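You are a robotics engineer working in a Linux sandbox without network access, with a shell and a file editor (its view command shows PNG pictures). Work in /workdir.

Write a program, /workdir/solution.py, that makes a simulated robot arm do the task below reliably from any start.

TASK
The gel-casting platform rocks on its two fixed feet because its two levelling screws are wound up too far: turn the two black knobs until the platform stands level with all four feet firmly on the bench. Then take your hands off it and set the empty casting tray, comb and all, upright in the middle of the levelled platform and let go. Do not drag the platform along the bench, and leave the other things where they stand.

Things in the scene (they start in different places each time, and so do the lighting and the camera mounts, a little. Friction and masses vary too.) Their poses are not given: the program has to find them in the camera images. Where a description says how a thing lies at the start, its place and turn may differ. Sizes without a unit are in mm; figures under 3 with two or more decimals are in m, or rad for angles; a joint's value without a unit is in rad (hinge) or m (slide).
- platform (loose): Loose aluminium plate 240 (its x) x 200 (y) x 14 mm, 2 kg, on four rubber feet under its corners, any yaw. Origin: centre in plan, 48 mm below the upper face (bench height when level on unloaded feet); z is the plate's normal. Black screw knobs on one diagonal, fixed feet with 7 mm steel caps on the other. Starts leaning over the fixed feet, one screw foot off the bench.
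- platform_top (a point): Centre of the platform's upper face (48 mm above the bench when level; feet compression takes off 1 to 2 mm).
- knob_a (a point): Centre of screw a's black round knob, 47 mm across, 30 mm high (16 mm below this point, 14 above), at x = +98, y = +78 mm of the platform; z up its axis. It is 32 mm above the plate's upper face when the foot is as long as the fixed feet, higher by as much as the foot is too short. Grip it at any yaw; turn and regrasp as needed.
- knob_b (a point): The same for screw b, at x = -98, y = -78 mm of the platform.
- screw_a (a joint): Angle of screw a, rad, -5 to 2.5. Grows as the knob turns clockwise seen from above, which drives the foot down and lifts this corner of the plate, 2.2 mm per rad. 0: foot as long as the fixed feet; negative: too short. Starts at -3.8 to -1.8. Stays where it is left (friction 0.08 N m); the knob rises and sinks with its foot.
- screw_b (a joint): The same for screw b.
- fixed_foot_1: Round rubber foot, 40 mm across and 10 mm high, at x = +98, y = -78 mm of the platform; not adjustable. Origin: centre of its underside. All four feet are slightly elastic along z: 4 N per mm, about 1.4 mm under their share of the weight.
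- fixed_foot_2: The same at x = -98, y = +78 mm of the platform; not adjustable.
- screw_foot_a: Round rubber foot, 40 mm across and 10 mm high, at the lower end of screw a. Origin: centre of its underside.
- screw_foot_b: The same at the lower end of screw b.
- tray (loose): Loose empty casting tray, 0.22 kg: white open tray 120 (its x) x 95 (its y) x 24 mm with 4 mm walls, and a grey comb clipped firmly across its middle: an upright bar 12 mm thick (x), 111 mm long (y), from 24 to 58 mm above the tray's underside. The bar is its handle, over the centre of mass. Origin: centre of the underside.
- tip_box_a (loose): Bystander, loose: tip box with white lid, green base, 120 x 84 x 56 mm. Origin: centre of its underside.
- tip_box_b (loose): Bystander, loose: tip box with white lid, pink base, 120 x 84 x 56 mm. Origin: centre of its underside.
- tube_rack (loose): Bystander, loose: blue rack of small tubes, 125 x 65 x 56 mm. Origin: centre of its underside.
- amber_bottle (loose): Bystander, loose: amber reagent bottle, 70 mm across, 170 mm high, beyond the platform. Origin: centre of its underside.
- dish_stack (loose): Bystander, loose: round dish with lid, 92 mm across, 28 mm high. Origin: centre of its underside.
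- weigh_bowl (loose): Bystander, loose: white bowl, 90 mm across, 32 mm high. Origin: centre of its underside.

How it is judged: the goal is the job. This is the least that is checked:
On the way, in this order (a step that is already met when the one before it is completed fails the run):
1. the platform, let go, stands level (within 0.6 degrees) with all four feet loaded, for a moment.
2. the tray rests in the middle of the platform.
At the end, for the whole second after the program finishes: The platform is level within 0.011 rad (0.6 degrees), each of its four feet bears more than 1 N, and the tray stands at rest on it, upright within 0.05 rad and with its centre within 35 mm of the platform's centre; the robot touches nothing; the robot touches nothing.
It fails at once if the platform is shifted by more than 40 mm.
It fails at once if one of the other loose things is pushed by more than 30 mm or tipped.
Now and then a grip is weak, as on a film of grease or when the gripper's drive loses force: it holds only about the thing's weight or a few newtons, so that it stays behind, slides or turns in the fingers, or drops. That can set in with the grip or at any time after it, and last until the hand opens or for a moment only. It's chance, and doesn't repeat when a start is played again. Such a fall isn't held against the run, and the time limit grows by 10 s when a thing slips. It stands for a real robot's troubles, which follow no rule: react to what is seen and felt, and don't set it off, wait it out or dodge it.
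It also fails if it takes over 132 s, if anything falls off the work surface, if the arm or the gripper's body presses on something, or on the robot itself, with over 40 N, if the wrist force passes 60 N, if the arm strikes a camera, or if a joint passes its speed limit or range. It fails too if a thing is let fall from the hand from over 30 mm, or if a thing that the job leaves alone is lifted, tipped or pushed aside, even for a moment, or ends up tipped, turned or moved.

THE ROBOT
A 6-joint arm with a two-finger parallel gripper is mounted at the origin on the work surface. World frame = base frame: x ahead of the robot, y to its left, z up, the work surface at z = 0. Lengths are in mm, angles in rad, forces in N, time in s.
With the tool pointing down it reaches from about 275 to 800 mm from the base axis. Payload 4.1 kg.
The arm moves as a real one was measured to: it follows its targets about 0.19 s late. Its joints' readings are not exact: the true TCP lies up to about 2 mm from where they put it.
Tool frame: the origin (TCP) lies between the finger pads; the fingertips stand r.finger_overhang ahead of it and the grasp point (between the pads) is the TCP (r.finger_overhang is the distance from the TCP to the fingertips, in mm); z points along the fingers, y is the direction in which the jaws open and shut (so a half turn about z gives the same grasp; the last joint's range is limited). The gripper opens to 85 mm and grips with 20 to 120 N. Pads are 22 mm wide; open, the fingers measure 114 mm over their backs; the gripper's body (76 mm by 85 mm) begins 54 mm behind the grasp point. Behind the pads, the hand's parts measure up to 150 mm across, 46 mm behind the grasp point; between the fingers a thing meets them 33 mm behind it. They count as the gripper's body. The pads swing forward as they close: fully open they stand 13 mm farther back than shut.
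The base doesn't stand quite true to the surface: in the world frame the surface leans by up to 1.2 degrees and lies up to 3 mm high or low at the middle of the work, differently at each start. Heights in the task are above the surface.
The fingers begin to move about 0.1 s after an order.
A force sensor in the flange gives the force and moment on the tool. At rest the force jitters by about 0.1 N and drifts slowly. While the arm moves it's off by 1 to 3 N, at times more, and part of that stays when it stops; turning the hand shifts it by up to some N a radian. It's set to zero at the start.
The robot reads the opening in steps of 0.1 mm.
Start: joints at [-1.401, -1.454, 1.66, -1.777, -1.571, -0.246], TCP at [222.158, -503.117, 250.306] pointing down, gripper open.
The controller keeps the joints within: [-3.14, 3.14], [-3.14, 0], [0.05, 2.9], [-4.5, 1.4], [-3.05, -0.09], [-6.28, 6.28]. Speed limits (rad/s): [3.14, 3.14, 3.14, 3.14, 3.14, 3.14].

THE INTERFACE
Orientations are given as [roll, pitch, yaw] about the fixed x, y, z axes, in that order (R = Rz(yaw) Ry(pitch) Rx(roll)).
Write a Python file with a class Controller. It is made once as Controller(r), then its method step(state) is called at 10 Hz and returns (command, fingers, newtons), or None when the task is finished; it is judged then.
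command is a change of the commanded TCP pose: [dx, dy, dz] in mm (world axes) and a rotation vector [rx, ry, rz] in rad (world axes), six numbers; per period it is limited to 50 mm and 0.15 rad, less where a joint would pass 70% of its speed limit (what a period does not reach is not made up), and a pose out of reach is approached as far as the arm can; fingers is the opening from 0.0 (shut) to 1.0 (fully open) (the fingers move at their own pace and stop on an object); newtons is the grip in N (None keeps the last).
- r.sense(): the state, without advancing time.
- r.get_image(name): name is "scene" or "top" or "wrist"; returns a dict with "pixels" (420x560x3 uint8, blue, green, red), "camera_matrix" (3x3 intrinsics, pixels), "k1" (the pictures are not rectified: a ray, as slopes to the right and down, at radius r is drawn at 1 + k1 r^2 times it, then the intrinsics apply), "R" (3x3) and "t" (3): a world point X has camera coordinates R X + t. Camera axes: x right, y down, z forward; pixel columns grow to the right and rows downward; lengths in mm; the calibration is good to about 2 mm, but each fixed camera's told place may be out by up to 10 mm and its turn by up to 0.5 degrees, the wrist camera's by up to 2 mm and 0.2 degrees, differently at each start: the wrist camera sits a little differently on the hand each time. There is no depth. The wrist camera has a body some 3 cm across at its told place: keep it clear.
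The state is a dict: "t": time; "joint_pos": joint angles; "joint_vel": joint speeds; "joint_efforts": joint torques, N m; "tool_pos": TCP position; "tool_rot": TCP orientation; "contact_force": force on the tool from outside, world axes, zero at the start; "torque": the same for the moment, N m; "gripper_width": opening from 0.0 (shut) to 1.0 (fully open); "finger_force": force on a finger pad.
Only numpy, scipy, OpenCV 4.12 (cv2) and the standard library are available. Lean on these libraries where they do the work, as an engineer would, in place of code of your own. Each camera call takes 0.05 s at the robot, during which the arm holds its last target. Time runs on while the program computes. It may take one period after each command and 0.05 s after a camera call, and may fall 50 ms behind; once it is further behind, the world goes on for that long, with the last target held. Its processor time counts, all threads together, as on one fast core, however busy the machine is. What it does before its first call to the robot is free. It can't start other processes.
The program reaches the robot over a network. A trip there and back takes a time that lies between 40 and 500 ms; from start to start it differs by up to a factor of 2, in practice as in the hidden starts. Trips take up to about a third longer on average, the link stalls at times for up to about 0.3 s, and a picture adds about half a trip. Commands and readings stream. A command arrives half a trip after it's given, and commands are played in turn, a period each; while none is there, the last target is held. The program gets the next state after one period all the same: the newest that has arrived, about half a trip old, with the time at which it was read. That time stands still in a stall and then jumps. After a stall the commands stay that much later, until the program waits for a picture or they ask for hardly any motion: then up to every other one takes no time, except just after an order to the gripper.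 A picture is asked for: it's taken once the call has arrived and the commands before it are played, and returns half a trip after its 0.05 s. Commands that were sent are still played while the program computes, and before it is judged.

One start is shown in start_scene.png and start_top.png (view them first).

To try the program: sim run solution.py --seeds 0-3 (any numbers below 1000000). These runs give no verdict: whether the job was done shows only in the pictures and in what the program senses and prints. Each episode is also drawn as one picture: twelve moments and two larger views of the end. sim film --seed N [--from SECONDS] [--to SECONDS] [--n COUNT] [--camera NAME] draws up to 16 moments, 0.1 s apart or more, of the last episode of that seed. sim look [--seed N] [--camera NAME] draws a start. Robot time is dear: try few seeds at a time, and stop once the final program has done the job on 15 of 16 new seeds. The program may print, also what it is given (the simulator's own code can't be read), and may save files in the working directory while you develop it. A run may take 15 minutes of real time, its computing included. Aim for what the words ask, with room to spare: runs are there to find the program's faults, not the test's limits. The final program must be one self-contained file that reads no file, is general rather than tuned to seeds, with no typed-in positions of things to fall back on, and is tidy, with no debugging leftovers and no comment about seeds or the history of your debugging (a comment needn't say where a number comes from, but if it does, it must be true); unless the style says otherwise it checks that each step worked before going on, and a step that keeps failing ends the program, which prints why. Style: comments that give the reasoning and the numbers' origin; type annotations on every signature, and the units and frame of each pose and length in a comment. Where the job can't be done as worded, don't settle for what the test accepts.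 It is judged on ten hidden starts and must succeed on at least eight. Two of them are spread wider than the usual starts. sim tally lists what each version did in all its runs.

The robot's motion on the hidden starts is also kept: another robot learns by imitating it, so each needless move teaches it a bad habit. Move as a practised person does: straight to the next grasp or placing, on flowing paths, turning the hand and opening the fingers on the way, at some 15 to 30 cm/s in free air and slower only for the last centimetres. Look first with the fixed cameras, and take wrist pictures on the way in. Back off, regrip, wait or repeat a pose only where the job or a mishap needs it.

View /workdir/start_scene.png

View /workdir/start_top.png

```bash
cd /workdir; ls -la; sim --help; sim run --help; sim look --help; sim film --help; nproc; python3 -c "import cv2,scipy,sys;print(cv2.__version__,scipy.__version__,sys.version)"
```

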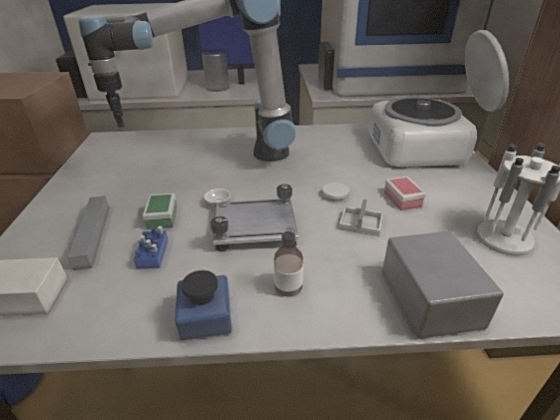

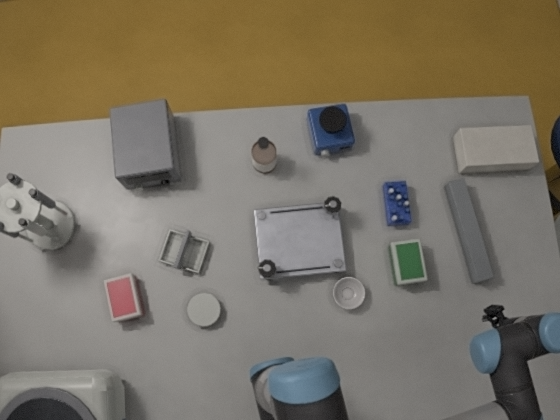

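```text
total 588
drwxr-xr-x  3 agent agent   4096 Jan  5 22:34 .
drwxr-xr-x 23 root  root    4096 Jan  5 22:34 ..
drwxr-xr-x  2 agent agent   4096 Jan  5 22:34 pics
-rw-r--r--  1 agent agent 310150 Jan  1  1970 start_scene.png
-rw-r--r--  1 agent agent 274729 Jan  1  1970 start_top.png
usage: sim [-h] {run,look,film,tally} ...

positional arguments:
  {run,look,film,tally}

options:
  -h, --help            show this help message and exit
usage: sim run [-h] [--seeds SEEDS] [--film] program

positional arguments:
  program

options:
  -h, --help     show this help message and exit
  --seeds SEEDS
  --film
usage: sim look [-h] [--seed SEED] [--camera CAMERA]

options:
  -h, --help       show this help message and exit
  --seed SEED
  --camera CAMERA
usage: sim film [-h] [--seed SEED] [--from START] [--to STOP] [--n N]
                [--camera CAMERA]

options:
  -h, --help       show this help message and exit
  --seed SEED
  --from START
  --to STOP
  --n N
  --camera CAMERA
4
4.12.0 1.16.1 3.13.15 (main, Aug  5 2026, 12:25:43) [GCC 15.3.0]
```

```bash
cd /workdir; mkdir -p data; cat > probe0.py <<'E'
import pickle, os, time, numpy as np
class Controller:
    def __init__(s,r):
        s.r=r
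    def step(s,st):
        r=s.r
        d={n:r.get_image(n) for n in("scene","top","wrist")}
        d['st']=st
        n=len([f for f in os.listdir('data') if f.startswith('s0_')])
        name='data/s0_%d.pkl'%time.time_ns()
        pickle.dump(d,open(name,'wb'))
        print(name, r.finger_overhang,[a for a in dir(r) if a[0]!='_'], r.sense()['t'])
        if n==0:
            print(st)
            for k in("scene","top","wrist"):
                print(k,{a:b for a,b in d[k].items() if a!='pixels'}, -np.array(d[k]['R']).T@d[k]['t'])
        return None
E
time sim run probe0.py --seeds 0-7; ls data pics
```

```text
seed 0: ran (3.24 s)
  peaks (forces smoothed over 0.04 s; joint_speed as a share of its limit): {'wrist_N': 0.02, 'joint_speed': 0.0}
  printed:
    data/s0_1799188582137853529.pkl 19.0 ['MotionError', 'finger_overhang', 'get_image', 'sense'] 1.7583
seed 1: ran (2.94 s)
  peaks (forces smoothed over 0.04 s; joint_speed as a share of its limit): {'wrist_N': 0.02, 'joint_speed': 0.0}
  printed:
    data/s0_1799188581904002421.pkl 19.0 ['MotionError', 'finger_overhang', 'get_image', 'sense'] 1.4667
seed 2: ran (3.24 s)
  peaks (forces smoothed over 0.04 s; joint_speed as a share of its limit): {'wrist_N': 0.01, 'joint_speed': 0.0}
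  printed:
    data/s0_1799188581921527484.pkl 19.0 ['MotionError', 'finger_overhang', 'get_image', 'sense'] 1.7417
seed 3: ran (2.88 s)
  peaks (forces smoothed over 0.04 s; joint_speed as a share of its limit): {'wrist_N': 0.02, 'joint_speed': 0.0}
  printed:
    data/s0_1799188581773388298.pkl 19.0 ['MotionError', 'finger_overhang', 'get_image', 'sense'] 1.4083
    {'t': 0.0, 'joint_pos': array([-1.401096, -1.4535  ,  1.659996, -1.777296, -1.5708  , -0.246096]), 'joint_vel': array([-0.00157105,  0.00166925,  0.00015906,  0.00280173, -0.000783  ,
           -0.00166683]), 'joint_efforts': array([-6.00993411e-01, -2.78287211e+01, -2.27002106e+01, -2.51861678e+00,
           -1.40358197e-02, -5.62360861e-03]), 'tool_pos': array([ 222.16018968, -503.11683407,  250.307662  ]), 'tool_rot': array([ 3.14158820e+00, -2.66767054e-06, -1.15500000e+00]), 'contact_force': array([0., 0., 0.]), 'torque': array([-0.0058103 ,  0.00091005,  0.00442934]), 'finger_force': 0.0, 'gripper_width': 0.999344262295082}
    scene {'camera_matrix': array([[379.47499559,   0.        , 277.9823855 ],
           [  0.        , 379.47499559, 214.98163351],
           [  0.        ,   0.        ,   1.        ]]), 'k1': -0.007732116152696026, 'R': array([[ 3.24024841e-03,  9.99994376e-01,  8.64987923e-04],
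           [ 6.06688260e-01, -1.27821538e-03, -7.94938816e-01],
           [-7.94933240e-01,  3.10057725e-03, -6.06688990e-01]]), 't': array([  14.9103685 , -272.5304128 , 1573.53905862])} [1416.15119039  -20.13751662  737.99092161]
    top {'camera_matrix': array([[526.01699919,   0.        , 279.86859594],
           [  0.        , 526.01699919, 217.80046871],
           [  0.        ,   0.        ,   1.        ]]), 'k1': -0.15040733679675192, 'R': array([[ 0.01488522, -0.99987867, -0.00459146],
           [-0.97830671, -0.01361484, -0.20671386],
           [ 0.20662627,  0.00756883, -0.97839067]]), 't': array([ -24.98998244,  541.39918879, 1415.41495609])} [ 237.56453292  -28.32892545 1496.6287594 ]
    wrist {'camera_matrix': array([[315.92633374,   0.        , 284.13683218],
           [  0.        , 315.92633374, 204.75499081],
           [  0.        ,   0.        ,   1.        ]]), 'k1': 0.00813275196609909, 'R': array([[-9.14873174e-01, -4.03740496e-01, -8.29250898e-04],
           [-3.87650133e-01,  8.77834740e-01,  2.81306849e-01],
           [-1.12847022e-01,  2.57681549e-01, -9.59617512e-01]]), 't': array([-15.56713261, 491.57301104, 533.83988185])} [ 236.5586317  -575.36563612  373.98633505]
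seed 4: ran (2.99 s)
  peaks (forces smoothed over 0.04 s; joint_speed as a share of its limit): {'wrist_N': 0.02, 'joint_speed': 0.0}
  printed:
    data/s0_1799188585098979056.pkl 19.0 ['MotionError', 'finger_overhang', 'get_image', 'sense'] 1.5167
seed 5: ran (2.72 s)
  peaks (forces smoothed over 0.04 s; joint_speed as a share of its limit): {'wrist_N': 0.02, 'joint_speed': 0.0}
  printed:
    data/s0_1799188584969700414.pkl 19.0 ['MotionError', 'finger_overhang', 'get_image', 'sense'] 1.275
seed 6: ran (2.75 s)
  peaks (forces smoothed over 0.04 s; joint_speed as a share of its limit): {'wrist_N': 0.02, 'joint_speed': 0.0}
  printed:
    data/s0_1799188585306028955.pkl 19.0 ['MotionError', 'finger_overhang', 'get_image', 'sense'] 1.3083
seed 7: ran (2.88 s)
  peaks (forces smoothed over 0.04 s; joint_speed as a share of its limit): {'wrist_N': 0.01, 'joint_speed': 0.0}
  printed:
    data/s0_1799188585377376406.pkl 19.0 ['MotionError', 'finger_overhang', 'get_image', 'sense'] 1.425
8 run
data:
s0_1799188581773388298.pkl
s0_1799188581904002421.pkl
s0_1799188581921527484.pkl
s0_1799188582137853529.pkl
s0_1799188584969700414.pkl
s0_1799188585098979056.pkl
s0_1799188585306028955.pkl
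s0_1799188585377376406.pkl

pics:

real	0m7.049s
user	0m0.014s
sys	0m0.007s
```

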